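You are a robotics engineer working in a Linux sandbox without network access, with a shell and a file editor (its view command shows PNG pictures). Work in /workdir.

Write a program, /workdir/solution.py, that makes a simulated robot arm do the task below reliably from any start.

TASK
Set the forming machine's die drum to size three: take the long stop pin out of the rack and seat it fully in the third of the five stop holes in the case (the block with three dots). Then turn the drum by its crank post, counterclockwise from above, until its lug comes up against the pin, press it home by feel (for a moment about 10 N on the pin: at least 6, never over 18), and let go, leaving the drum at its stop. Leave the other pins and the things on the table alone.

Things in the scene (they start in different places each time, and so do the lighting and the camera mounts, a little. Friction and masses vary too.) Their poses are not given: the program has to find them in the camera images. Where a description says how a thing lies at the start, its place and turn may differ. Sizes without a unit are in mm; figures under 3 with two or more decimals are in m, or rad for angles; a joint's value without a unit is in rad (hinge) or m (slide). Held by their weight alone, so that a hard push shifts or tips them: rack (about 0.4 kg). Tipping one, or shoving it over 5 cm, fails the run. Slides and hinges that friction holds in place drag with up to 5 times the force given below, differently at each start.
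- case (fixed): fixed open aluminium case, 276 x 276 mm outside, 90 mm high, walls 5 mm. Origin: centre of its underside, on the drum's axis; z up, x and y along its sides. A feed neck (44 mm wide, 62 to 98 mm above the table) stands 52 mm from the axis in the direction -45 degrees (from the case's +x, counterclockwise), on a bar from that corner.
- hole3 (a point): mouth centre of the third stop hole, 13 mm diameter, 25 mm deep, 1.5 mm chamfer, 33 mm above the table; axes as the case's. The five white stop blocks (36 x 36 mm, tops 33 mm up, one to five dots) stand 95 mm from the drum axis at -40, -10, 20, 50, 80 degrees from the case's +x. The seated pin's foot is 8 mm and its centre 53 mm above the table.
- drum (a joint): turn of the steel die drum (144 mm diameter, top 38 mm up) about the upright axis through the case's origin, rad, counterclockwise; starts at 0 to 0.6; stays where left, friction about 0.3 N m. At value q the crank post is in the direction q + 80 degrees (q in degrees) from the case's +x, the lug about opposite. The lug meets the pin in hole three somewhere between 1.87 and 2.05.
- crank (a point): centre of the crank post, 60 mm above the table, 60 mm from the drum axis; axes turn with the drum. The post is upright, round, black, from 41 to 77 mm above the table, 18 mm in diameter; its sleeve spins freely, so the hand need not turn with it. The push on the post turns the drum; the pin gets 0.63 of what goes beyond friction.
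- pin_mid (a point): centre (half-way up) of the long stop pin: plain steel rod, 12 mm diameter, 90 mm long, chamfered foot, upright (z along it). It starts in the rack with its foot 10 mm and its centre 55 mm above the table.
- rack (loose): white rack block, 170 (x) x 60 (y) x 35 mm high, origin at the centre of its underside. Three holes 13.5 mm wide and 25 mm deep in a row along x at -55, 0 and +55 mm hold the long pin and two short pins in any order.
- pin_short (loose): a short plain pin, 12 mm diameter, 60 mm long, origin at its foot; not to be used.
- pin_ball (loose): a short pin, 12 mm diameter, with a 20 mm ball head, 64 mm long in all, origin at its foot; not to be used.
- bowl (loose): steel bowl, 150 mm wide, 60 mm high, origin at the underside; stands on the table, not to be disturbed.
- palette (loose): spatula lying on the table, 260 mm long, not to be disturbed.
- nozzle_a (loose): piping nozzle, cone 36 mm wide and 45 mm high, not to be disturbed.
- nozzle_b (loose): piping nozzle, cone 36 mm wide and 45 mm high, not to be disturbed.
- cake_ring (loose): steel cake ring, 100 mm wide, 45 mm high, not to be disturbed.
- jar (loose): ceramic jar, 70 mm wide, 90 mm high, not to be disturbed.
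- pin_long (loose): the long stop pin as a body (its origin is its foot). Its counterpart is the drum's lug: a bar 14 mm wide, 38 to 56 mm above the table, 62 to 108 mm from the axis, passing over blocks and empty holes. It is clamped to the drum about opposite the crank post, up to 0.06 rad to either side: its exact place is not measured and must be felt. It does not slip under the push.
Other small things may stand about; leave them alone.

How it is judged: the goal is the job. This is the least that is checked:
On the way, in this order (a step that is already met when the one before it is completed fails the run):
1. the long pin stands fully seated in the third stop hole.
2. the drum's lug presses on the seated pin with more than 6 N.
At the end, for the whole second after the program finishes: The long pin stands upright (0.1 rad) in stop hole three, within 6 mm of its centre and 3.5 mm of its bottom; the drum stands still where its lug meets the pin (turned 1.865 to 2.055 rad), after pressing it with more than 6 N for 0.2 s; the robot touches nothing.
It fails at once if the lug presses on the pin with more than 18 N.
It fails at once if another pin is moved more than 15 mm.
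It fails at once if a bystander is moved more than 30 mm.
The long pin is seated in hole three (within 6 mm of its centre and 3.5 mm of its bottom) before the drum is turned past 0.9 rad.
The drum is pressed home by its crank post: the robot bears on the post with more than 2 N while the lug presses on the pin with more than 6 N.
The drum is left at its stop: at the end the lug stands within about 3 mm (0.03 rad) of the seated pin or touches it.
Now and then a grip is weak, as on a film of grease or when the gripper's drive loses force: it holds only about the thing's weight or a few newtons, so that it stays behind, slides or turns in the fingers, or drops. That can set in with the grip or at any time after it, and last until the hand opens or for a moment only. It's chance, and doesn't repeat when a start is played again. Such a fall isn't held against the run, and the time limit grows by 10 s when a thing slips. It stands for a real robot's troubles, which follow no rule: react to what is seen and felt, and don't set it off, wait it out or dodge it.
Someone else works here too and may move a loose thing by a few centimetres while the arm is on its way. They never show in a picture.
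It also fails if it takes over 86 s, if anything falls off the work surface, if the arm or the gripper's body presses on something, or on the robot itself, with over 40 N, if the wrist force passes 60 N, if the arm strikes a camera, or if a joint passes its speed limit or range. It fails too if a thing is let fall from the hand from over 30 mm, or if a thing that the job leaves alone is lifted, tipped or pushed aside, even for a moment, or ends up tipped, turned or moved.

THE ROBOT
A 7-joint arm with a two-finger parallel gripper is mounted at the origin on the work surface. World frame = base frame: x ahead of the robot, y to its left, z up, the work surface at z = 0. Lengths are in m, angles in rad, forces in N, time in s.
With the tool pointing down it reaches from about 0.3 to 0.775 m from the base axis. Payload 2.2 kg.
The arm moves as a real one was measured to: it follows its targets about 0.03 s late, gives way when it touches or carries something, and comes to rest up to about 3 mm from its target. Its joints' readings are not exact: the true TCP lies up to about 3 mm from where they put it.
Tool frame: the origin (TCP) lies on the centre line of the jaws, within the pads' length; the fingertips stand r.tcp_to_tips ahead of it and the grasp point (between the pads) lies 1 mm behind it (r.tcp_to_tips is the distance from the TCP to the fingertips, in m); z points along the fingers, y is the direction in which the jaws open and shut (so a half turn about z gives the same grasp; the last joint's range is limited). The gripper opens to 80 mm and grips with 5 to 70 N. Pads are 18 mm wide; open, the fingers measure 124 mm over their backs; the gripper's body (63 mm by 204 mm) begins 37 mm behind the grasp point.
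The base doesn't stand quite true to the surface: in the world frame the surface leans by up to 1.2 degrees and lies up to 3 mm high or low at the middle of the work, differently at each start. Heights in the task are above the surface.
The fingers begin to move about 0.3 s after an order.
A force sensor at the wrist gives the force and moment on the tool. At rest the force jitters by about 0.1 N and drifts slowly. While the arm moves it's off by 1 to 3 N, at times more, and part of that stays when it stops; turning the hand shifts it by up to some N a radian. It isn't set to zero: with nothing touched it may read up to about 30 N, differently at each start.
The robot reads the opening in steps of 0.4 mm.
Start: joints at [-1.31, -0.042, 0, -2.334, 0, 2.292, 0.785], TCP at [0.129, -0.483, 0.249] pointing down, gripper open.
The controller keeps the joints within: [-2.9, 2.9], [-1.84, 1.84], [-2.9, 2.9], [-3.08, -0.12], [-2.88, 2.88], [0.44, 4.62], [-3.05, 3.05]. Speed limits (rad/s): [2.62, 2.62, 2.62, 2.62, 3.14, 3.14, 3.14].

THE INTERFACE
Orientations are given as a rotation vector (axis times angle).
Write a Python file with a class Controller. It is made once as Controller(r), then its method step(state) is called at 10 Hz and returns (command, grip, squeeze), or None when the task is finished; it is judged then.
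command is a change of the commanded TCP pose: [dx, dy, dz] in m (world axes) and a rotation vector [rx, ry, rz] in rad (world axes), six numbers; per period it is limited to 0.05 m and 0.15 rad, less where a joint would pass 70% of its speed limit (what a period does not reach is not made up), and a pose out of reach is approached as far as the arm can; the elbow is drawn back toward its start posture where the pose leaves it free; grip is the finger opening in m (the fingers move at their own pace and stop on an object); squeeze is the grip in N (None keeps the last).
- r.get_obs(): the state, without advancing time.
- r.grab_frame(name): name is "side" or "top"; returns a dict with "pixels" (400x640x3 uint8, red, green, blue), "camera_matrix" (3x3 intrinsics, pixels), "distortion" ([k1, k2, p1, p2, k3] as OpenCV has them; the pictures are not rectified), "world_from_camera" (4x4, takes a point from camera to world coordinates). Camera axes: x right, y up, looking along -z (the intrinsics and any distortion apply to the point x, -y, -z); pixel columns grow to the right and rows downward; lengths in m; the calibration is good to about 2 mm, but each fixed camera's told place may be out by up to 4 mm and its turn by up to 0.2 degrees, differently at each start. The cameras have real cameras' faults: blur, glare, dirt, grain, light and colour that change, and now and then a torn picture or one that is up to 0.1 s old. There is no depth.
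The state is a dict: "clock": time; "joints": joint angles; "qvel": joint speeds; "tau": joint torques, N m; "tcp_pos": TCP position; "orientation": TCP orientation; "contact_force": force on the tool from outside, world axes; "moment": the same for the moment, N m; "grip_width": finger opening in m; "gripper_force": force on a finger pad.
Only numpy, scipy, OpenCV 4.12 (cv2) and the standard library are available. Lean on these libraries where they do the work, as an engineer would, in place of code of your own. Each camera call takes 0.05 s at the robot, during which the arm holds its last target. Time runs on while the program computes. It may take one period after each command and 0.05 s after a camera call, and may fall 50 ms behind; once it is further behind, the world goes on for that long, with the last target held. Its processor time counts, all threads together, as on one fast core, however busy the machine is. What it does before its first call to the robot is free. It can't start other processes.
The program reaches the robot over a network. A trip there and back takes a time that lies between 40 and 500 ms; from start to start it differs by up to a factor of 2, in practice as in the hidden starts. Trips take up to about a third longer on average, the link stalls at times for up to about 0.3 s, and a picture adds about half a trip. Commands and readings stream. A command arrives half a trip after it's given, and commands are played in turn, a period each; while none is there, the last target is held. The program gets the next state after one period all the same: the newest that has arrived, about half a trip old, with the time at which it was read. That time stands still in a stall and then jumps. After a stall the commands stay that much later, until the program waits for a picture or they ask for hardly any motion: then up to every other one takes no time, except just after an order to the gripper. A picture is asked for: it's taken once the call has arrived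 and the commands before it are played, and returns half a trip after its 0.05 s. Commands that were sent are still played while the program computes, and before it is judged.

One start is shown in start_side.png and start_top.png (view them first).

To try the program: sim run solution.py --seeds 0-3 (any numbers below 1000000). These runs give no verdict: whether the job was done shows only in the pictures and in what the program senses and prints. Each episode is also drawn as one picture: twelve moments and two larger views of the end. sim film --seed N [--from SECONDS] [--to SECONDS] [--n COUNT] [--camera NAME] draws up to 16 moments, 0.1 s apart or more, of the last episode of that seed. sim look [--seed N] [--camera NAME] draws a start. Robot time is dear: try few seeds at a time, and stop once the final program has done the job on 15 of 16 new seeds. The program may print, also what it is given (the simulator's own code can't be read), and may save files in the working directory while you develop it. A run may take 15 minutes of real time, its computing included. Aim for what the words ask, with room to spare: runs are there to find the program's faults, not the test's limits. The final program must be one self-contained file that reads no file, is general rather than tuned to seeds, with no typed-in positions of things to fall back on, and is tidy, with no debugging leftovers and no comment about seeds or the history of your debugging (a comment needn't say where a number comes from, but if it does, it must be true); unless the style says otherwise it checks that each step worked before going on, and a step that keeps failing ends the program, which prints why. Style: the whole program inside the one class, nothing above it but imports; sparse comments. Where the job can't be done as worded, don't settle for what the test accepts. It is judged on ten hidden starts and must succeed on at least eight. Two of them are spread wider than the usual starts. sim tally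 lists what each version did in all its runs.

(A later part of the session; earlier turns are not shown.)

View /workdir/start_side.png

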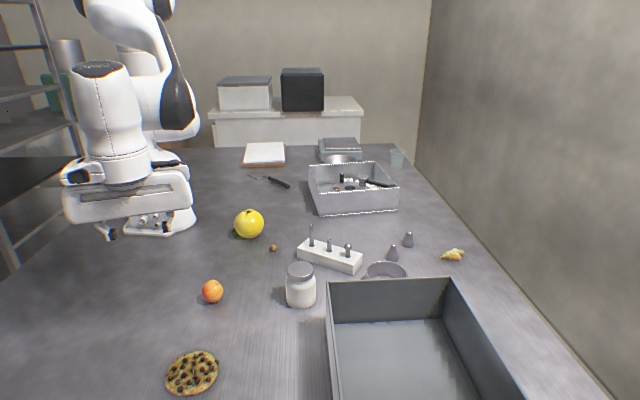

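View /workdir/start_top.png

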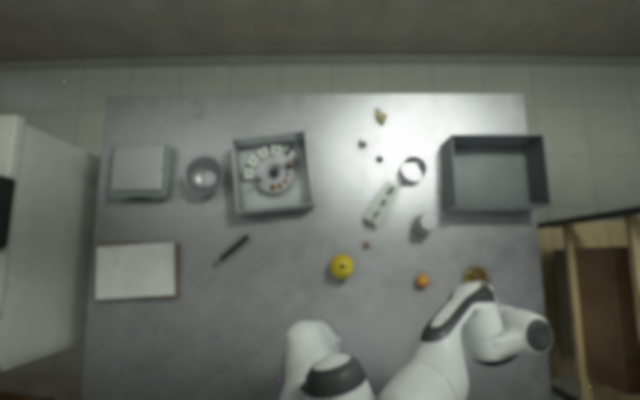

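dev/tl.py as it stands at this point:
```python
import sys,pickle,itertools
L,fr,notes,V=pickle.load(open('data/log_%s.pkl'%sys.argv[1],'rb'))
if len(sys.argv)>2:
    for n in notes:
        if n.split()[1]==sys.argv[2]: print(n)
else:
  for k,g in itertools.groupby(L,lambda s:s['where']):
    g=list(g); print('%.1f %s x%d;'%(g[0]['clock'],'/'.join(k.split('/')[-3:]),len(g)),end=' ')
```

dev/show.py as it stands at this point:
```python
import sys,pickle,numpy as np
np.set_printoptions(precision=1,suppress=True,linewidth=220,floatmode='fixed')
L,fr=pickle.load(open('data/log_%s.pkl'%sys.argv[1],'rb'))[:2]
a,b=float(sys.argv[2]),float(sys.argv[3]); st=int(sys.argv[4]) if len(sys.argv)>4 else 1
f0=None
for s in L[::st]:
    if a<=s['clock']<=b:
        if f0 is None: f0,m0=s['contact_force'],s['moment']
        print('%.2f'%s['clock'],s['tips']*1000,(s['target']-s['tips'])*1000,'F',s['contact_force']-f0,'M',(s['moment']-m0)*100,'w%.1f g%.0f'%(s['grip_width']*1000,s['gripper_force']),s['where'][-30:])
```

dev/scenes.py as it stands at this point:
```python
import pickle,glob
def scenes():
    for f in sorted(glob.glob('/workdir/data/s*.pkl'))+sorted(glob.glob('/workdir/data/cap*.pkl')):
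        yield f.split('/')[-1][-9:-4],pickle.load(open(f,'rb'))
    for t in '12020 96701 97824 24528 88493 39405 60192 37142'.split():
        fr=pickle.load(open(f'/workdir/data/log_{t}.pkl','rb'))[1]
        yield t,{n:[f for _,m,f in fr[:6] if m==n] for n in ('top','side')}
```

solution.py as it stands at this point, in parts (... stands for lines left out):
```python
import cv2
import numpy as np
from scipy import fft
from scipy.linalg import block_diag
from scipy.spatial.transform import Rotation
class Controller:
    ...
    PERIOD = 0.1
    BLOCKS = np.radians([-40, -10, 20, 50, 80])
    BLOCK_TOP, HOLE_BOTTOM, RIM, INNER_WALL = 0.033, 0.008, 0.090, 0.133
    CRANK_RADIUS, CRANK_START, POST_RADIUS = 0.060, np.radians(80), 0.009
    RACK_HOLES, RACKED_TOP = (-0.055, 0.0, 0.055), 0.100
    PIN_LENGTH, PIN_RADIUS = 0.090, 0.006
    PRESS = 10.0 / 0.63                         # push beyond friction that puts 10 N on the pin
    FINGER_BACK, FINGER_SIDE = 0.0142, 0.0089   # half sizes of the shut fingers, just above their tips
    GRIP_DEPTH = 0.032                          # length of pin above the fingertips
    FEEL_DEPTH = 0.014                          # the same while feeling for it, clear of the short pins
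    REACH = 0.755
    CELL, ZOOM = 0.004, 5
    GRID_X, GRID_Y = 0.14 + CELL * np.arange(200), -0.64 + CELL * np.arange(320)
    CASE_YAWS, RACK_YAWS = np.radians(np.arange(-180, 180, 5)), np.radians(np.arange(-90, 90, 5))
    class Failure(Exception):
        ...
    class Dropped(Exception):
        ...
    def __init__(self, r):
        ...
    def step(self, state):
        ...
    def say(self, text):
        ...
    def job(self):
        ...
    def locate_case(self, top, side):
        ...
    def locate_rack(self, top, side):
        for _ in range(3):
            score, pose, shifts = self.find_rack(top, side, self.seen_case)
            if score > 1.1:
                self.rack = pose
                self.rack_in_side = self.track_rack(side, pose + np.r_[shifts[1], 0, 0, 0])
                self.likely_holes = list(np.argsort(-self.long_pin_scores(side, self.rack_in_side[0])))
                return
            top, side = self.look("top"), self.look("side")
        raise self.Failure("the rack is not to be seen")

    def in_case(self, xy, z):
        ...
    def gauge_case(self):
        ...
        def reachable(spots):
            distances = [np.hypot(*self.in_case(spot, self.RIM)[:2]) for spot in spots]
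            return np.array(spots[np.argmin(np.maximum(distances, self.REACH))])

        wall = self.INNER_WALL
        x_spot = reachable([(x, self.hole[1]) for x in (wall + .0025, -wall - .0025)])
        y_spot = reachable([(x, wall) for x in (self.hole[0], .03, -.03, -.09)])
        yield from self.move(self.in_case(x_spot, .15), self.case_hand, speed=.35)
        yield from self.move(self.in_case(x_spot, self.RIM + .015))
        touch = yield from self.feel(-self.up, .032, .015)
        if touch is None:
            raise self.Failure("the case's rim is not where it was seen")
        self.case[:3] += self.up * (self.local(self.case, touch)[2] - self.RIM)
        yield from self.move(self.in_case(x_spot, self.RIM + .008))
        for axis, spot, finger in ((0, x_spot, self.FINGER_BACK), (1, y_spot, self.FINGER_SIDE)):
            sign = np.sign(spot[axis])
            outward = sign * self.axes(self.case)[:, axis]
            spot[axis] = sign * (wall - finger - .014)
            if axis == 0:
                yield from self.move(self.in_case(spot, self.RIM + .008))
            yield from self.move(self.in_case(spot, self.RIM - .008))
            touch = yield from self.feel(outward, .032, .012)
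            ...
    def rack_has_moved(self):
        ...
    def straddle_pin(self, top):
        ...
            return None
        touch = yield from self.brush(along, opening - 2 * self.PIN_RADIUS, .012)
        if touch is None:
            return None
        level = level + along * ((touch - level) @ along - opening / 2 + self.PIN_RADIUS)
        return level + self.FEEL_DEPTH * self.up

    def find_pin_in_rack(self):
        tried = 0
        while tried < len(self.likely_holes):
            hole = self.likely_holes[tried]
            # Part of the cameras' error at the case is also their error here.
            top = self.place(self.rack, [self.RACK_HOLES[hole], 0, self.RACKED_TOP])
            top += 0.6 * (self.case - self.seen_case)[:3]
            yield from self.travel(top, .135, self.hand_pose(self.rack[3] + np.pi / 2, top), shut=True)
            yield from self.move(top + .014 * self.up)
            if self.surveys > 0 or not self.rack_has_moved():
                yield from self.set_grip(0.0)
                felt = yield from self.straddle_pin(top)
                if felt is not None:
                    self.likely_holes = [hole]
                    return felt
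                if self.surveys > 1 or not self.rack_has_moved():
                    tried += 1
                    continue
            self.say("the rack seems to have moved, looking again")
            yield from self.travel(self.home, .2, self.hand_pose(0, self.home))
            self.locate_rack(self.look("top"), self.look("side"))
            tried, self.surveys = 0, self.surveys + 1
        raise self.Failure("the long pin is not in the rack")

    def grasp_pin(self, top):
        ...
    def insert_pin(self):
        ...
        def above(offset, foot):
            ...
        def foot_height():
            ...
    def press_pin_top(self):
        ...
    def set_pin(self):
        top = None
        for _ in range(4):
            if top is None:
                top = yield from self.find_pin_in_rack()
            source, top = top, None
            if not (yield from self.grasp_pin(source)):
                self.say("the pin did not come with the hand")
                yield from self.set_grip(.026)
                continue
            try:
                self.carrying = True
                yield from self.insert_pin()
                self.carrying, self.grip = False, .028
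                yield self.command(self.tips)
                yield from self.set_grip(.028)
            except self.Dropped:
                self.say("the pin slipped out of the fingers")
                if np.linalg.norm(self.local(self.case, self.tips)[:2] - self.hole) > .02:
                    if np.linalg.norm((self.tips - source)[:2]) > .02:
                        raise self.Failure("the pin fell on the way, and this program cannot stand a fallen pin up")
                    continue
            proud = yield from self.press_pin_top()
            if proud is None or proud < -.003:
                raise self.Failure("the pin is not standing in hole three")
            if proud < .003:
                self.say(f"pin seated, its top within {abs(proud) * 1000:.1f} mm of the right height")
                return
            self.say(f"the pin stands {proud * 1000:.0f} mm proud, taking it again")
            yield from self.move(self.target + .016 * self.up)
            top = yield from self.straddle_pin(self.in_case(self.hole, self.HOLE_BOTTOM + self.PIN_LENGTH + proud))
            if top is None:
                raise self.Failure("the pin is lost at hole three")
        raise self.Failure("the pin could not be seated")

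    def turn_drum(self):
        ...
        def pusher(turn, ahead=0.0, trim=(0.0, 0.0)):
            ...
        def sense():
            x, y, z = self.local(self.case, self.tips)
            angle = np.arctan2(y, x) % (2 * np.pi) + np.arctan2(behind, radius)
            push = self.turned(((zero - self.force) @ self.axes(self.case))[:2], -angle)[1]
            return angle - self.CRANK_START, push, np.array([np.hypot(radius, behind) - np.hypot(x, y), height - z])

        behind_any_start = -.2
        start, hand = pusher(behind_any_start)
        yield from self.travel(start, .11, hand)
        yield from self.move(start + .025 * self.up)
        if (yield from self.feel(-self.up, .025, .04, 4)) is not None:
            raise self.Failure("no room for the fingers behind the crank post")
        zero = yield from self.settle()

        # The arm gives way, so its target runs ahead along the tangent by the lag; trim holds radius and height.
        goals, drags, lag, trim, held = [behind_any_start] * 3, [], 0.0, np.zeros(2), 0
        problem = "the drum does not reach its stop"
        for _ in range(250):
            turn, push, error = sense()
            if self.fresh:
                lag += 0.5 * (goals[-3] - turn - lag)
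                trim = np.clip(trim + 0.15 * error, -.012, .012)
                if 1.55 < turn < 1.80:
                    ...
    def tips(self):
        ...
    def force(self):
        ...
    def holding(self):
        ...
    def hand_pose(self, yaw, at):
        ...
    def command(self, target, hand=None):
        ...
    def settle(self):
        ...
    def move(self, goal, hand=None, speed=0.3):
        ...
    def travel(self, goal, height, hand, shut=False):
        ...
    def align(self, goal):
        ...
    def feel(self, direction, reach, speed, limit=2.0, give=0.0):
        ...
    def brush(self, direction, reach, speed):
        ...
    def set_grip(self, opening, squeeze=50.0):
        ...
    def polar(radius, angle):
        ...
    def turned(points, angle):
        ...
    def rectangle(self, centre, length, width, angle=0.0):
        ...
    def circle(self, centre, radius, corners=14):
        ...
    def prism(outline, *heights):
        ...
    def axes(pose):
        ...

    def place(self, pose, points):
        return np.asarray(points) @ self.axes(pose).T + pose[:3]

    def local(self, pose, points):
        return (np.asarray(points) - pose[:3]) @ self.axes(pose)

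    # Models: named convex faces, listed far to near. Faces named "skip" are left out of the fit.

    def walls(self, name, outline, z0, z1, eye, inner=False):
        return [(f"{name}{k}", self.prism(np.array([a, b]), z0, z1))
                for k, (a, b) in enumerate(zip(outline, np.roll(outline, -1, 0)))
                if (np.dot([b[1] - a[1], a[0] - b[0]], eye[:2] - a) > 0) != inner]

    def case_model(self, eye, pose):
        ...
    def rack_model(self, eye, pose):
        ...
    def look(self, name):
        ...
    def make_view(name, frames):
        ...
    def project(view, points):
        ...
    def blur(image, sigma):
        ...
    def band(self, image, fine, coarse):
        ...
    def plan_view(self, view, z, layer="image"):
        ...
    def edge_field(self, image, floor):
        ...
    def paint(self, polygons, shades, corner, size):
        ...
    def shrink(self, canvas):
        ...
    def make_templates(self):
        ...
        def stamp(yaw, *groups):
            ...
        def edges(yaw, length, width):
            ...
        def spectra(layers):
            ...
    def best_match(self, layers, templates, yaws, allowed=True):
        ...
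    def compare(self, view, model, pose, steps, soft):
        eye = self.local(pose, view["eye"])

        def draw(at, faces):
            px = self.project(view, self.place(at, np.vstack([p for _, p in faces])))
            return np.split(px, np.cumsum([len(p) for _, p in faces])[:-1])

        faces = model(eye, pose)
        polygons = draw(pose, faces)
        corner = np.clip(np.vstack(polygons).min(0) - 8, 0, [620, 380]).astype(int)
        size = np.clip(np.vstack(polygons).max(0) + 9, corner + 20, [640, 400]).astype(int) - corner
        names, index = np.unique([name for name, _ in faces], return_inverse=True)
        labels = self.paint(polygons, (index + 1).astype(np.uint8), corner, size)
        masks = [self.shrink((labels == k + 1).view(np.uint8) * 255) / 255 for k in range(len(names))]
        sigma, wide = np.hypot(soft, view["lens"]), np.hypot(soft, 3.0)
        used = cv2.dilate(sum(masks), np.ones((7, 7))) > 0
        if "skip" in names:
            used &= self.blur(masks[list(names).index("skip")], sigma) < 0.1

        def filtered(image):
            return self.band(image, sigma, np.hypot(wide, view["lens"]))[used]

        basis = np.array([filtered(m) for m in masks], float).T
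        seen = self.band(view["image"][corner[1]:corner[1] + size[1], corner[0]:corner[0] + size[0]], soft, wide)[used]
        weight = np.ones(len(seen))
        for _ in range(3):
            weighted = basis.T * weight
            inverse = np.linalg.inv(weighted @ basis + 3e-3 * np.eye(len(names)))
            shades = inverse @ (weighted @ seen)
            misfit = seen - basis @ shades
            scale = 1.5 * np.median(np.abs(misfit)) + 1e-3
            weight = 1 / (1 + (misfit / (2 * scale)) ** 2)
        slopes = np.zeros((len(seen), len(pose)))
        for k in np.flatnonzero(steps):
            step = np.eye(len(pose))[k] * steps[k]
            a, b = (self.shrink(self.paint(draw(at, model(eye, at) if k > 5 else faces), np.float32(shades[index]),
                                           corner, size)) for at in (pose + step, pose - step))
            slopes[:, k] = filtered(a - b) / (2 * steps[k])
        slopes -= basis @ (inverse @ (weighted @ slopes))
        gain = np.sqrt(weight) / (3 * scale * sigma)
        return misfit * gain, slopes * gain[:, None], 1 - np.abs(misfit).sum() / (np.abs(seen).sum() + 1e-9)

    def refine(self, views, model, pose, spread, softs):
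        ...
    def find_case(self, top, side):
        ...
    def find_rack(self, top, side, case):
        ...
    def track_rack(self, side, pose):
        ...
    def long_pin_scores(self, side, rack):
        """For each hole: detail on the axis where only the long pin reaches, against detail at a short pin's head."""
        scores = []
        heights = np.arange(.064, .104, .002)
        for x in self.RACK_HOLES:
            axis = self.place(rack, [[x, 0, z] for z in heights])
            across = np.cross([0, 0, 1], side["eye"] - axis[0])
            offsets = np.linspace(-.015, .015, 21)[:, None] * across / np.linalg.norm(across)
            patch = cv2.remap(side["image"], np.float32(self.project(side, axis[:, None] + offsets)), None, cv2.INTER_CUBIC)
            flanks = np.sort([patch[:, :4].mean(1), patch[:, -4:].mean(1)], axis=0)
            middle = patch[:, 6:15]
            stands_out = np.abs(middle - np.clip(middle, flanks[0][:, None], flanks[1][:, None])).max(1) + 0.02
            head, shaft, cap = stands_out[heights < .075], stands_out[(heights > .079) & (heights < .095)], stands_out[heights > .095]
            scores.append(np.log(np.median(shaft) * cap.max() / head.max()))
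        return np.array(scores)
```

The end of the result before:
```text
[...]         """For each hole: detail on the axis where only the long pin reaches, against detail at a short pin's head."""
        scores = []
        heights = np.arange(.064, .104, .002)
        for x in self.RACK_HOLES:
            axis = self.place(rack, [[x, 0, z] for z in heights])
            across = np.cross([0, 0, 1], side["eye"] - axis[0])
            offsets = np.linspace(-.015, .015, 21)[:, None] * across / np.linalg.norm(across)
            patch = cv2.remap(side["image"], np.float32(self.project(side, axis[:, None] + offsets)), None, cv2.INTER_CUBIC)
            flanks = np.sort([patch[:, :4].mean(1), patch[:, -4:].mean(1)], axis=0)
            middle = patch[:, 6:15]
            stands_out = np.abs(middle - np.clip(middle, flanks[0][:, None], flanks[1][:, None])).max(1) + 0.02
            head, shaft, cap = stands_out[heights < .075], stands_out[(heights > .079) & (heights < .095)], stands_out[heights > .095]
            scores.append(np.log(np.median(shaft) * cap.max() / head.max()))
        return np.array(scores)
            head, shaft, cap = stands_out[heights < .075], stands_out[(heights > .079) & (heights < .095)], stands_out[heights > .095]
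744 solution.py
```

```bash
cd /workdir; cat > dev/pk.py <<'E'
import sys,pickle,glob,numpy as np
exec(open('solution.py').read())
np.set_printoptions(precision=1,suppress=True,linewidth=220,floatmode='fixed',sign=' ')
C=Controller.__new__(Controller)
for t in sys.argv[1:]:
    L,fr,notes,V=pickle.load(open(f'data/log_{t}.pkl','rb')); C.__dict__.update(V)
    T=[s for s in L if s['where']=='turn_drum']
    if not T: print(t,'no turn'); continue
    z=T[0]['contact_force']; R=[]
    for s in T:
        x,y,_=C.local(C.case,s['tips']); a=np.arctan2(y,x)%(2*np.pi)+.29; f=(z-s['contact_force'])@C.axes(C.case); R.append([a-C.CRANK_START,*C.turned(f[:2],-a),f[2],np.linalg.norm(f)])
    R=np.array(R); fr_=np.median(R[(R[:,0]>1.6)&(R[:,0]<1.8),2]); k=R[:,4].argmax(); ex=(R[R[:,0]>1.8,2]-fr_)*.63
    pre=[np.linalg.norm(s['contact_force']-L[i-8]['contact_force']) for i,s in enumerate(L) if i>8 and 'turn_drum' not in s['where']]
    print(t,'peak at q %.2f'%R[k,0],R[k,1:],'pin max %.1f, >6N for %.1fs'%(ex.max(),(ex>6).sum()/10),'max radial/z',np.abs(R[:,[1,3]]).max(0),'before: %.0f'%max(pre),L[9+int(np.argmax(pre))]['where'][-32:],'q7 %.2f'%max(abs(s['joints'][6]) for s in L))
E
python3 dev/pk.py 29869 97715 37142 96874 06769 97824 12020 96701 24528 88493 39405 60192
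```

```text
29869 peak at q 2.04 [  1.5  31.8 -22.8  39.1] pin max 9.5, >6N for 1.5s max radial/z [  2.2  22.8] before: 11 t_pin/insert_pin/insert_pin/move q7 1.29
97715 peak at q 2.00 [  0.4  33.5 -16.9  37.5] pin max 9.5, >6N for 1.6s max radial/z [  2.6  16.9] before: 25 insert_pin/insert_pin/align/move q7 1.68
37142 peak at q 1.98 [-2.8 31.9 23.3 39.6] pin max 9.4, >6N for 2.0s max radial/z [  4.3  23.3] before: 15 set_pin/press_pin_top/move q7 1.20
96874 peak at q 2.09 [-2.0 22.7  3.9 23.1] pin max 9.5, >6N for 1.9s max radial/z [ 2.1  5.2] before: 11 gauge_case/move q7 1.46
06769 peak at q 1.95 [ 4.5 31.3 -2.0 31.7] pin max 9.4, >6N for 1.7s max radial/z [ 5.0  5.7] before: 14 pin/insert_pin/insert_pin/settle q7 1.30
97824 peak at q 1.93 [ 2.6 28.9 -8.8 30.3] pin max 9.3, >6N for 1.7s max radial/z [ 2.6  8.8] before: 12 set_pin/press_pin_top/move q7 1.23
12020 peak at q 2.04 [  1.9  22.5   7.0  23.6] pin max 9.6, >6N for 1.4s max radial/z [ 2.4  7.2] before: 13 gauge_case/move q7 1.51
96701 peak at q 2.00 [-1.3 30.9 -2.7 31.0] pin max 9.4, >6N for 1.6s max radial/z [ 3.0  8.2] before: 10 gauge_case/move q7 1.42
24528 peak at q 1.99 [-1.3 30.2 -5.1 30.6] pin max 9.9, >6N for 1.0s max radial/z [ 3.1  9.0] before: 10 gauge_case/move q7 1.41
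88493 peak at q 2.03 [  2.2  31.8  11.7  34.0] pin max 9.5, >6N for 1.6s max radial/z [  2.7  11.7] before: 8 gauge_case/feel/settle q7 1.50
39405 peak at q 2.04 [  0.4  29.0   0.5  29.0] pin max 9.3, >6N for 1.8s max radial/z [ 2.2  6.9] before: 10 gauge_case/move q7 1.44
60192 peak at q 2.01 [ -0.4  29.6 -16.1  33.6] pin max 9.6, >6N for 1.5s max radial/z [  2.0  16.1] before: 14 set_pin/insert_pin/move q7 1.21
```

```bash
cd /workdir; python3 - <<'E'
s=open('solution.py').read()
def rep(a,b):
    global s
    assert s.count(a)==1,(a,s.count(a))
    s=s.replace(a,b)
rep("""                trim = np.clip(trim + 0.15 * error, -.012, .012)
""","""                relief = [0, .0001 * (self.force - zero) @ self.up]
                trim = np.clip(trim + 0.15 * error + relief, [-.012, -.005], [.012, .007])
""")
rep("(wall - finger - .014)","(wall - finger - .017)"); rep("self.feel(outward, .032, .012)","self.feel(outward, .038, .013)")
rep("""            head, shaft, cap = stands_out[heights < .075], stands_out[(heights > .079) & (heights < .095)], stands_out[heights > .095]
""","""            head, _, shaft, cap = np.split(stands_out, np.searchsorted(heights, [.075, .079, .095]))
""")
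rep('''Faces named "skip" are left out of the fit.''','''"skip" hides the feed neck and its bar from the fit.''')
rep('''        eye = self.local(pose, view["eye"])

''','''        """Returns the weighted misfit, its slopes in the pose, and the share of the picture's detail explained."""
        eye = self.local(pose, view["eye"])

''')
open('solution.py','w').write(s)
E
cat solution.py dev/logger.py > dev/logged.py; python3 -m py_compile dev/logged.py && sim run dev/logged.py --seeds 33,27 | grep -v -e printed -e drawn; python3 dev/pk.py 29869 37142
```

```text
seed 33: ran (55.28 s, 0.46 s of it while the program computed)
  peaks (forces smoothed over 0.04 s; joint_speed as a share of its limit): {'wrist_N': 32.24, 'joint_speed': 0.4}
     13.6 s  case gauged, [-0.1  3.9 -0.9] mm from where it was seen
     38.3 s  pin seated, its top within 0.6 mm of the right height
     52.3 s  pressed home at 2.05 rad with 9.5 N on the pin (drag 16.4 N)
    log 29869
seed 27: ran (57.17 s, 0.39 s of it while the program computed)
  peaks (forces smoothed over 0.04 s; joint_speed as a share of its limit): {'wrist_N': 32.03, 'joint_speed': 0.48}
     14.2 s  case gauged, [0.7 4.4 2. ] mm from where it was seen
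     40.1 s  pin seated, its top within 0.5 mm of the right height
     54.0 s  pressed home at 1.97 rad with 9.6 N on the pin (drag 16.9 N)
    log 37142
2 run
29869 peak at q 2.05 [ 0.4 31.5 -2.4 31.6] pin max 9.5, >6N for 1.6s max radial/z [ 2.3  5.5] before: 9 gauge_case/move q7 1.29
37142 peak at q 1.97 [-2.3 32.0  3.0 32.2] pin max 9.5, >6N for 1.6s max radial/z [ 3.7  3.9] before: 16 set_pin/press_pin_top/move q7 1.38
```

```bash
cd /workdir; sim run solution.py --seeds 1000-1007 | grep -v -e printed -e drawn
```

```text
seed 1000: ran (56.56 s, 0.4 s of it while the program computed)
  peaks (forces smoothed over 0.04 s; joint_speed as a share of its limit): {'wrist_N': 29.66, 'joint_speed': 0.41}
     14.3 s  case gauged, [ 0.6  5.2 -4.1] mm from where it was seen
     39.4 s  pin seated, its top within 1.0 mm of the right height
     53.6 s  pressed home at 2.07 rad with 9.6 N on the pin (drag 13.6 N)
seed 1001: ran (60.7 s, 0.5 s of it while the program computed)
  peaks (forces smoothed over 0.04 s; joint_speed as a share of its limit): {'wrist_N': 32.3, 'joint_speed': 0.52}
     15.7 s  case gauged, [ 0.5  4.8 -5.6] mm from where it was seen
     43.1 s  pin seated, its top within 0.1 mm of the right height
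     57.6 s  pressed home at 2.05 rad with 9.5 N on the pin (drag 15.1 N)
seed 1002: ran (55.72 s, 0.49 s of it while the program computed)
  peaks (forces smoothed over 0.04 s; joint_speed as a share of its limit): {'wrist_N': 25.55, 'joint_speed': 0.4}
     14.8 s  case gauged, [ 5.2  9.7 -5.3] mm from where it was seen
     39.4 s  pin seated, its top within 0.2 mm of the right height
     52.6 s  pressed home at 1.97 rad with 9.8 N on the pin (drag 10.4 N)
seed 1003: ran (57.2 s, 0.5 s of it while the program computed)
  peaks (forces smoothed over 0.04 s; joint_speed as a share of its limit): {'wrist_N': 29.0, 'joint_speed': 0.41}
     14.2 s  case gauged, [ 1.2  5.  -1.2] mm from where it was seen
     40.0 s  pin seated, its top within 0.3 mm of the right height
     54.0 s  pressed home at 2.05 rad with 9.6 N on the pin (drag 13.5 N)
seed 1004: ran (56.53 s, 0.44 s of it while the program computed)
  peaks (forces smoothed over 0.04 s; joint_speed as a share of its limit): {'wrist_N': 31.71, 'joint_speed': 0.47}
     14.4 s  case gauged, [-1.3  6.6  0. ] mm from where it was seen
     39.9 s  pin seated, its top within 1.1 mm of the right height
     53.4 s  pressed home at 1.95 rad with 9.5 N on the pin (drag 16.9 N)
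seed 1005: ran (54.38 s, 0.53 s of it while the program computed)
  peaks (forces smoothed over 0.04 s; joint_speed as a share of its limit): {'wrist_N': 31.7, 'joint_speed': 0.41}
     14.3 s  case gauged, [ 4.2  7.6 -4.5] mm from where it was seen
     38.3 s  pin seated, its top within 0.4 mm of the right height
     51.4 s  pressed home at 1.91 rad with 9.5 N on the pin (drag 16.6 N)
seed 1006: ran (56.94 s, 0.35 s of it while the program computed)
  peaks (forces smoothed over 0.04 s; joint_speed as a share of its limit): {'wrist_N': 26.14, 'joint_speed': 0.41}
     13.8 s  case gauged, [-1.3  2.2  2.7] mm from where it was seen
     40.3 s  pin seated, its top within 0.9 mm of the right height
     53.9 s  pressed home at 2.02 rad with 9.5 N on the pin (drag 13.9 N)
seed 1007: ran (54.64 s, 0.4 s of it while the program computed)
  peaks (forces smoothed over 0.04 s; joint_speed as a share of its limit): {'wrist_N': 31.8, 'joint_speed': 0.4}
     13.8 s  case gauged, [4.4 6.7 1.2] mm from where it was seen
     37.8 s  pin seated, its top within 0.5 mm of the right height
     51.7 s  pressed home at 2.05 rad with 9.3 N on the pin (drag 18.1 N)
8 run
```

```bash
cd /workdir; sim run solution.py --seeds 1008-1015 | grep -v -e printed -e drawn
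```

```text
seed 1008: ran (68.9 s, 0.57 s of it while the program computed)
  peaks (forces smoothed over 0.04 s; joint_speed as a share of its limit): {'wrist_N': 26.52, 'joint_speed': 0.4}
     13.4 s  case gauged, [-2.9  1.1  4.4] mm from where it was seen
     52.6 s  pin seated, its top within 1.1 mm of the right height
     65.9 s  pressed home at 1.95 rad with 9.9 N on the pin (drag 8.9 N)
seed 1009: ran (55.28 s, 0.47 s of it while the program computed)
  peaks (forces smoothed over 0.04 s; joint_speed as a share of its limit): {'wrist_N': 32.09, 'joint_speed': 0.41}
     13.7 s  case gauged, [ 0.4  3.9 -1.1] mm from where it was seen
     38.6 s  pin seated, its top within 0.7 mm of the right height
     52.3 s  pressed home at 2.01 rad with 9.6 N on the pin (drag 17.4 N)
seed 1010: ran (54.82 s, 0.59 s of it while the program computed)
  peaks (forces smoothed over 0.04 s; joint_speed as a share of its limit): {'wrist_N': 20.9, 'joint_speed': 0.39}
     13.9 s  case gauged, [ 3.2  2.2 -3.7] mm from where it was seen
     38.5 s  pin seated, its top within 1.7 mm of the right height
     51.9 s  pressed home at 1.97 rad with 9.7 N on the pin (drag 7.7 N)
seed 1011: ran (55.61 s, 0.49 s of it while the program computed)
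  peaks (forces smoothed over 0.04 s; joint_speed as a share of its limit): {'wrist_N': 21.57, 'joint_speed': 0.41}
     14.3 s  case gauged, [-3.5  3.5  1.4] mm from where it was seen
     38.7 s  pin seated, its top within 0.4 mm of the right height
     52.7 s  pressed home at 2.07 rad with 9.7 N on the pin (drag 6.3 N)
seed 1012: ran (55.57 s, 0.44 s of it while the program computed)
  peaks (forces smoothed over 0.04 s; joint_speed as a share of its limit): {'wrist_N': 25.25, 'joint_speed': 0.4}
     14.2 s  case gauged, [-2.4  3.5 -6. ] mm from where it was seen
     38.8 s  pin seated, its top within 0.1 mm of the right height
     52.7 s  pressed home at 2.04 rad with 9.6 N on the pin (drag 9.5 N)
seed 1013: ran (65.57 s, 0.47 s of it while the program computed)
  peaks (forces smoothed over 0.04 s; joint_speed as a share of its limit): {'wrist_N': 33.8, 'joint_speed': 0.44}
     14.6 s  case gauged, [5.2 2.9 2.8] mm from where it was seen
     27.2 s  the grip is weak, gripping again
     47.9 s  pin seated, its top within 0.1 mm of the right height
     62.1 s  pressed home at 2.03 rad with 10.4 N on the pin (drag 15.5 N)
seed 1014: ran (54.6 s, 0.42 s of it while the program computed)
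  peaks (forces smoothed over 0.04 s; joint_speed as a share of its limit): {'wrist_N': 27.56, 'joint_speed': 0.41}
     13.4 s  case gauged, [-2.4  0.7  5.6] mm from where it was seen
     37.8 s  pin seated, its top within 1.1 mm of the right height
     51.5 s  pressed home at 2.03 rad with 9.5 N on the pin (drag 13.7 N)
seed 1015: ran (85.15 s, 0.57 s of it while the program computed)
  peaks (forces smoothed over 0.04 s; joint_speed as a share of its limit): {'wrist_N': 31.72, 'joint_speed': 0.42}
     14.6 s  case gauged, [ 2.6  0.8 -0.4] mm from where it was seen
     21.6 s  the rack seems to have moved, looking again
     32.1 s  the rack seems to have moved, looking again
     68.0 s  pin seated, its top within 0.7 mm of the right height
     82.2 s  pressed home at 2.06 rad with 9.6 N on the pin (drag 16.2 N)
8 run
```

```bash
cd /workdir; sim film --seed 1015 --from 15 --to 45 --n 16 --camera side; sim run dev/logged.py --seeds 1008,1015 | grep -v -e printed -e drawn; ls -t pics | grep part | head -1
```

```text
picture: /workdir/pics/part_3_1015.png
seed 1008: ran (68.2 s, 0.48 s of it while the program computed)
  peaks (forces smoothed over 0.04 s; joint_speed as a share of its limit): {'wrist_N': 26.25, 'joint_speed': 0.4}
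     13.3 s  case gauged, [-2.9  1.1  4.4] mm from where it was seen
     51.9 s  pin seated, its top within 1.1 mm of the right height
     65.2 s  pressed home at 1.95 rad with 9.5 N on the pin (drag 8.6 N)
    log 76879
seed 1015: ran (68.83 s, 0.52 s of it while the program computed)
  peaks (forces smoothed over 0.04 s; joint_speed as a share of its limit): {'wrist_N': 31.61, 'joint_speed': 0.41}
     14.0 s  case gauged, [ 2.5  0.8 -0.2] mm from where it was seen
     21.1 s  the rack seems to have moved, looking again
     51.8 s  pin seated, its top within 0.8 mm of the right height
     65.9 s  pressed home at 2.06 rad with 9.4 N on the pin (drag 16.2 N)
    log 83647
2 run
part_3_1015.png
```

View /workdir/pics/part_3_1015.png

```bash
cd /workdir; for t in 76879 83647; do python3 dev/tl.py $t | tr ';' '\n' | awk '$1>13 && $1<50' | tr '\n' ';' | sed 's/set_pin\///g;s/find_pin_in_rack/F/g;s/insert_pin/I/g'; echo; echo; done; python3 dev/show.py 83647 15.5 22 2 | cut -c1-150; python3 - <<'E'
import sys,pickle,glob,numpy as np
exec(open('solution.py').read())
np.set_printoptions(precision=4,suppress=True,linewidth=220)
C=Controller.__new__(Controller)
L,fr,notes,V=pickle.load(open('data/log_83647.pkl','rb')); print([(k,n) for k,n,f in fr])
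top,side=[C.make_view(n,[f for _,m,f in fr[:6] if m==n]) for n in ('top','side')]
C.make_templates(); sc,rack,sh=C.find_rack(top,side,V['seen_case']); print(sc,rack,V['rack'],V['likely_holes'])
ref=C.track_rack(side,rack+np.r_[sh[1],0,0,0]); print(ref, C.long_pin_scores(side,ref[0]))
for i in range(6,len(fr),3):
    if fr[i][1]=='side': print(fr[i][0],C.track_rack(C.make_view('side',[f for _,_,f in fr[i:i+3]]),ref[0]))
E
```

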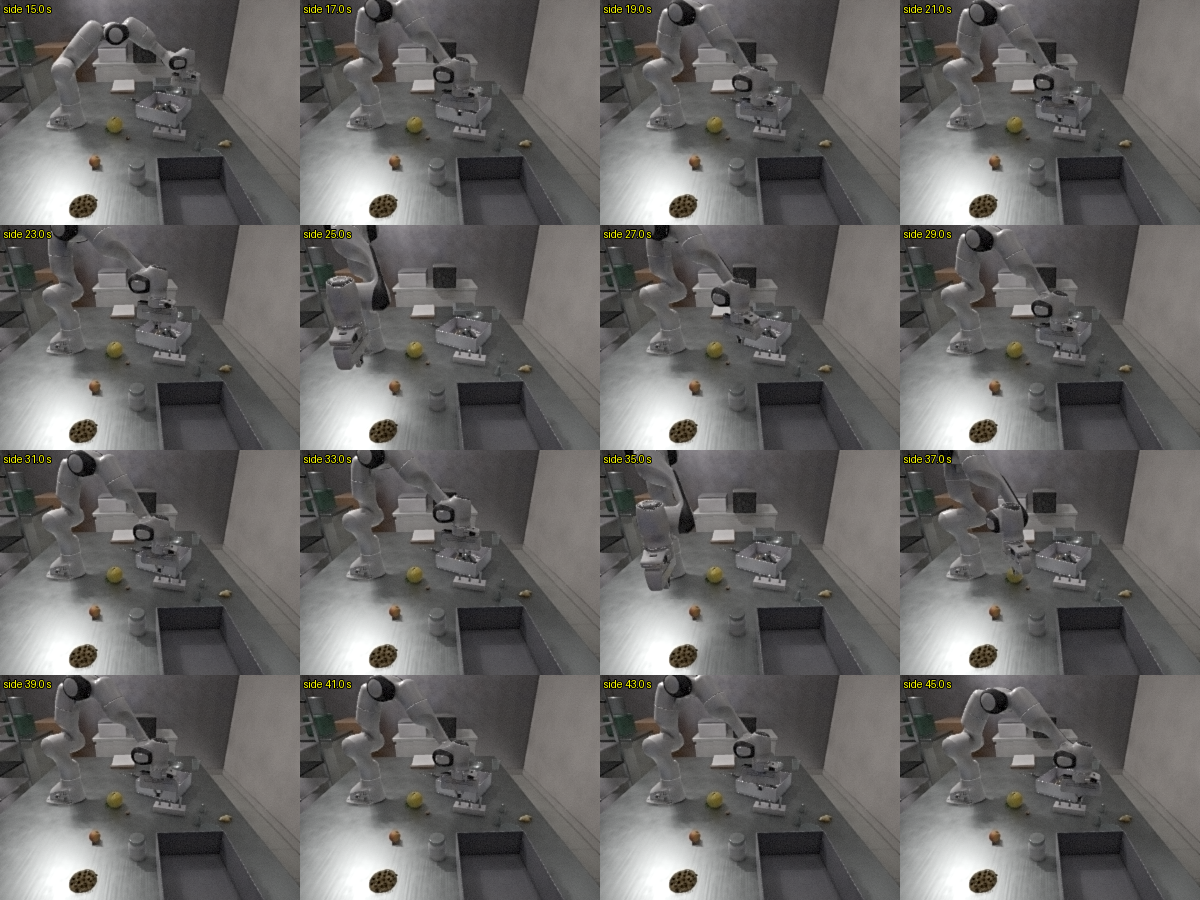

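```text
 13.3 F/travel/move x24; 15.7 F/move x3; 16.0 F/straddle_pin/move x3; 16.7 F/straddle_pin/brush x32; 19.9 F/straddle_pin/set_grip x8; 20.7 F/straddle_pin/brush x22; 22.9 grasp_pin/move x3; 23.2 grasp_pin/feel/settle x3; 23.5 grasp_pin/feel x5; 24.0 grasp_pin/feel/settle x3; 24.3 grasp_pin/align x1; 24.4 grasp_pin/align/settle x3; 24.7 grasp_pin/set_grip x7; 25.4 grasp_pin/feel x6; 26.0 grasp_pin/feel/settle x5; 26.5 I/travel/move x28; 29.2 I/move x7; 30.0 I/feel/settle x4; 30.4 I/feel x7; 31.1 I/feel/settle x5; 31.6 I/align x1; 31.7 I/align/settle x4; 32.1 I/feel x5; 32.6 I/feel/settle x3; 32.9 I/move x3; 33.2 I/feel/settle x6; 33.8 I/feel x3; 34.1 I/feel/settle x4; 34.5 I/move x3; 34.8 I/align/move x1; 34.9 I/align/settle x8; 35.7 I/align x1; 35.8 I/align/settle x3; 36.1 I/feel x5; 36.6 I/feel/settle x3; 36.9 I/move x3; 37.2 I/align/move x3; 37.5 I/align/settle x5; 38.0 I/align x1; 38.1 I/align/settle x4; 38.5 I/feel x5; 39.0 I/feel/settle x3; 39.3 I/move x3; 39.6 I/align/move x1; 39.7 I/align/settle x5; 40.2 I/align x1; 40.3 I/align/settle x4; 40.7 I/feel x5; 41.2 I/feel/settle x3; 41.5 I/move x3; 41.8 I/align/move x3; 42.1 I/align/settle x6; 42.7 I/align x1; 42.8 I/align/settle x4; 43.2 I/feel x5; 43.7 I/feel/settle x3; 44.0 I/move x3; 44.3 I/align/move x3; 44.6 I/align/settle x3; 44.9 I/align x1; 45.0 I/align/settle x4; 45.4 I/feel x17; 47.1 I/feel/settle x3; 47.4 set_pin x1; 47.5 set_grip x6; 48.1 press_pin_top/move x6; 48.7 press_pin_top/set_grip x7; 49.4 press_pin_top/brush x11;

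 13.4 gauge_case/feel/settle x3; 13.7 gauge_case/move x3; 14.0 F/travel/move x21; 16.1 F/move x3; 16.4 F/straddle_pin/move x3; 17.1 F/straddle_pin/brush x40; 21.1 F/travel/move x51; 27.3 F/move x3; 27.6 F/straddle_pin/move x3; 27.9 F/straddle_pin/brush x26; 30.5 F/straddle_pin/set_grip x8; 31.3 F/straddle_pin/brush x23; 33.6 grasp_pin/move x3; 33.9 grasp_pin/feel/settle x3; 34.2 grasp_pin/feel x5; 34.7 grasp_pin/feel/settle x4; 35.1 grasp_pin/align x1; 35.2 grasp_pin/align/settle x4; 35.6 grasp_pin/set_grip x7; 36.3 grasp_pin/feel x6; 36.9 grasp_pin/feel/settle x4; 37.3 I/travel/move x24; 39.7 I/move x7; 40.4 I/feel/settle x3; 40.7 I/feel x7; 41.4 I/feel/settle x4; 41.8 I/align x1; 41.9 I/align/settle x4; 42.3 I/feel x7; 43.0 I/feel/settle x3; 43.3 I/move x3; 43.6 I/feel/settle x3; 43.9 I/feel x3; 44.2 I/feel/settle x4; 44.6 I/move x3; 44.9 I/align/move x1; 45.0 I/align/settle x3; 45.3 I/align x1; 45.4 I/align/settle x3; 45.7 I/feel x16; 47.3 I/feel/settle x3; 47.6 set_pin x1; 47.7 set_grip x5; 48.2 press_pin_top/move x6; 48.8 press_pin_top/set_grip x6; 49.4 press_pin_top/brush x11;

15.52 [590.3 -26.8 137.1] [-27.4 -39.6  -0.8] F [0.0 0.0 0.0] M [0.0 0.0 0.0] w0.4 g0 n/find_pin_in_rack/travel/move
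15.71 [562.0 -72.9 135.9] [-28.3 -42.0  -0.8] F [ 1.3 -0.3  0.6] M [ 0.9 -0.9 -0.5] w0.4 g0 n/find_pin_in_rack/travel/move
15.91 [ 532.5 -121.1  134.8] [-17.1 -24.0  -0.4] F [-0.2 -1.1  0.3] M [-10.8   5.7   0.0] w0.4 g0 n/find_pin_in_rack/travel/move
16.12 [ 514.1 -150.1  134.2] [-2.4 -0.9 -4.8] F [-0.5 -0.8 -0.8] M [-12.0   6.6  -1.2] w0.4 g0 set_pin/find_pin_in_rack/move
16.32 [ 511.0 -152.8  130.3] [  0.9   2.1 -15.3] F [ 0.3 -0.5  1.7] M [-3.2  0.8 -1.5] w0.4 g0 set_pin/find_pin_in_rack/move
16.87 [ 511.9 -152.7  115.4] [ -6.5 -18.7  -2.4] F [ 0.2  1.0 -0.3] M [ 9.2 -3.1 -1.2] w0.4 g0 _pin_in_rack/straddle_pin/move
17.07 [ 503.7 -175.6  113.7] [-0.4 -2.7 -5.2] F [-0.2 -1.0 -0.7] M [-16.5   6.7  -2.7] w0.4 g0 pin_in_rack/straddle_pin/brush
17.27 [ 502.0 -180.4  108.9] [ 1.4  2.3 -8.5] F [-0.2  0.1  0.4] M [ 1.1 -1.4 -0.7] w0.4 g0 pin_in_rack/straddle_pin/brush
17.47 [ 502.5 -178.7   99.3] [ 0.9  0.8 -6.9] F [-0.2 -0.4 -0.0] M [-3.5  1.1 -1.6] w0.4 g0 pin_in_rack/straddle_pin/brush
17.67 [ 502.5 -178.6   92.2] [ 0.9  0.8 -5.7] F [-0.2  0.1 -0.0] M [ 0.2 -0.6 -2.0] w0.4 g0 pin_in_rack/straddle_pin/brush
17.87 [ 502.7 -178.7   86.0] [0.7 1.0 0.4] F [ 0.2 -0.2 -0.7] M [-2.9  1.4 -1.5] w0.4 g0 pin_in_rack/straddle_pin/brush
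18.07 [ 503.6 -178.7   86.5] [ 0.2  2.1 -0.1] F [-0.1 -0.1 -0.2] M [-2.3  1.1 -0.4] w0.4 g0 pin_in_rack/straddle_pin/brush
18.27 [ 504.0 -177.5   86.5] [ 0.5  3.2 -0.0] F [-0.4 -0.5 -0.3] M [-2.5  2.5 -2.9] w0.4 g0 pin_in_rack/straddle_pin/brush
18.47 [ 504.9 -174.9   86.5] [0.3 2.9 0.1] F [-0.1 -0.3 -0.5] M [-3.7  2.1 -1.0] w0.4 g0 pin_in_rack/straddle_pin/brush
18.67 [ 505.6 -172.8   86.5] [0.3 3.1 0.1] F [ 0.0  0.1 -0.4] M [-2.6  0.0 -1.8] w0.4 g0 pin_in_rack/straddle_pin/brush
18.87 [ 506.3 -170.6   86.5] [0.3 3.2 0.2] F [ 0.1 -0.1 -0.3] M [-2.6  0.8  0.4] w0.4 g0 pin_in_rack/straddle_pin/brush
19.07 [ 507.1 -168.5   86.5] [0.3 3.3 0.3] F [ 0.3 -0.2  0.0] M [-3.3  0.6 -1.8] w0.4 g0 pin_in_rack/straddle_pin/brush
19.26 [ 507.8 -166.4   86.5] [0.3 3.5 0.3] F [ 0.2 -0.7 -0.4] M [-3.2  1.0 -2.5] w0.4 g0 pin_in_rack/straddle_pin/brush
19.47 [ 508.5 -163.9   86.4] [0.2 3.3 0.4] F [ 0.3 -0.6  0.1] M [-1.6  0.6 -2.9] w0.4 g0 pin_in_rack/straddle_pin/brush
19.67 [ 509.3 -161.7   86.4] [0.2 3.4 0.4] F [ 0.0 -0.4 -0.2] M [-2.7  0.2 -1.5] w0.4 g0 pin_in_rack/straddle_pin/brush
19.87 [ 510.0 -159.4   86.5] [0.2 3.4 0.5] F [ 0.3 -0.1 -0.1] M [-2.7  0.7 -3.2] w0.4 g0 pin_in_rack/straddle_pin/brush
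20.07 [ 510.7 -157.1   86.5] [0.2 3.4 0.5] F [-0.1 -0.5 -0.4] M [-2.6  1.5 -3.1] w0.4 g0 pin_in_rack/straddle_pin/brush
20.27 [ 511.4 -154.8   86.6] [0.2 3.4 0.5] F [ 0.2 -0.5  0.1] M [-3.1  0.2 -0.4] w0.4 g0 pin_in_rack/straddle_pin/brush
20.47 [ 512.2 -152.5   86.6] [0.2 3.4 0.5] F [-0.2 -0.3 -0.3] M [-3.0  0.3 -2.3] w0.4 g0 pin_in_rack/straddle_pin/brush
20.67 [ 512.9 -150.2   86.7] [0.1 3.0 0.5] F [-0.1 -0.2 -0.3] M [-3.3  1.7 -2.5] w0.4 g0 pin_in_rack/straddle_pin/brush
20.87 [ 513.4 -148.4   86.7] [-0.5  1.2  0.4] F [ 0.3 -0.2 -0.4] M [-1.3 -0.0 -0.5] w0.4 g0 pin_in_rack/straddle_pin/brush
21.06 [ 513.4 -148.4   86.7] [-0.5  1.0  7.4] F [ 0.2 -0.5  0.1] M [-3.1  0.5 -2.2] w0.4 g0 n/find_pin_in_rack/travel/move
21.61 [ 514.8 -148.8   94.5] [-2.2  0.7 34.6] F [ 0.3 -0.5 -2.0] M [-5.3  0.4 -1.9] w0.4 g0 n/find_pin_in_rack/travel/move
21.81 [ 515.1 -149.1  136.5] [-2.8  0.0 41.7] F [ 1.4  0.0 -1.4] M [-3.8  0.9 -1.1] w0.4 g0 n/find_pin_in_rack/travel/move
[(0, 'top'), (0, 'top'), (0, 'top'), (0, 'side'), (0, 'side'), (0, 'side'), (153, 'side'), (153, 'side'), (153, 'side'), (196, 'side'), (196, 'side'), (196, 'side'), (223, 'top'), (223, 'top'), (223, 'top'), (223, 'side'), (223, 'side'), (223, 'side')]
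2.4790215 [ 0.5636 -0.1652  0.0012 -0.3014  0.0207 -0.0067] [ 0.5637 -0.1652  0.0011 -0.3018  0.0207 -0.0067] [np.int64(2)]
(array([ 0.5658, -0.1564, -0.0032, -0.2918,  0.0207, -0.0067]), np.float64(0.510364402577906)) [-5.1396 -6.8443 -5.3186]
153 (array([ 0.566 , -0.1563, -0.0032, -0.2932,  0.0207, -0.0067]), np.float64(0.3700447193955454))
196 (array([ 0.566 , -0.1557, -0.0033, -0.2986,  0.0207, -0.0067]), np.float64(0.25681724970350406))
223 (array([ 0.5659, -0.1564, -0.0032, -0.2922,  0.0207, -0.0067]), np.float64(0.5047938187720485))
```

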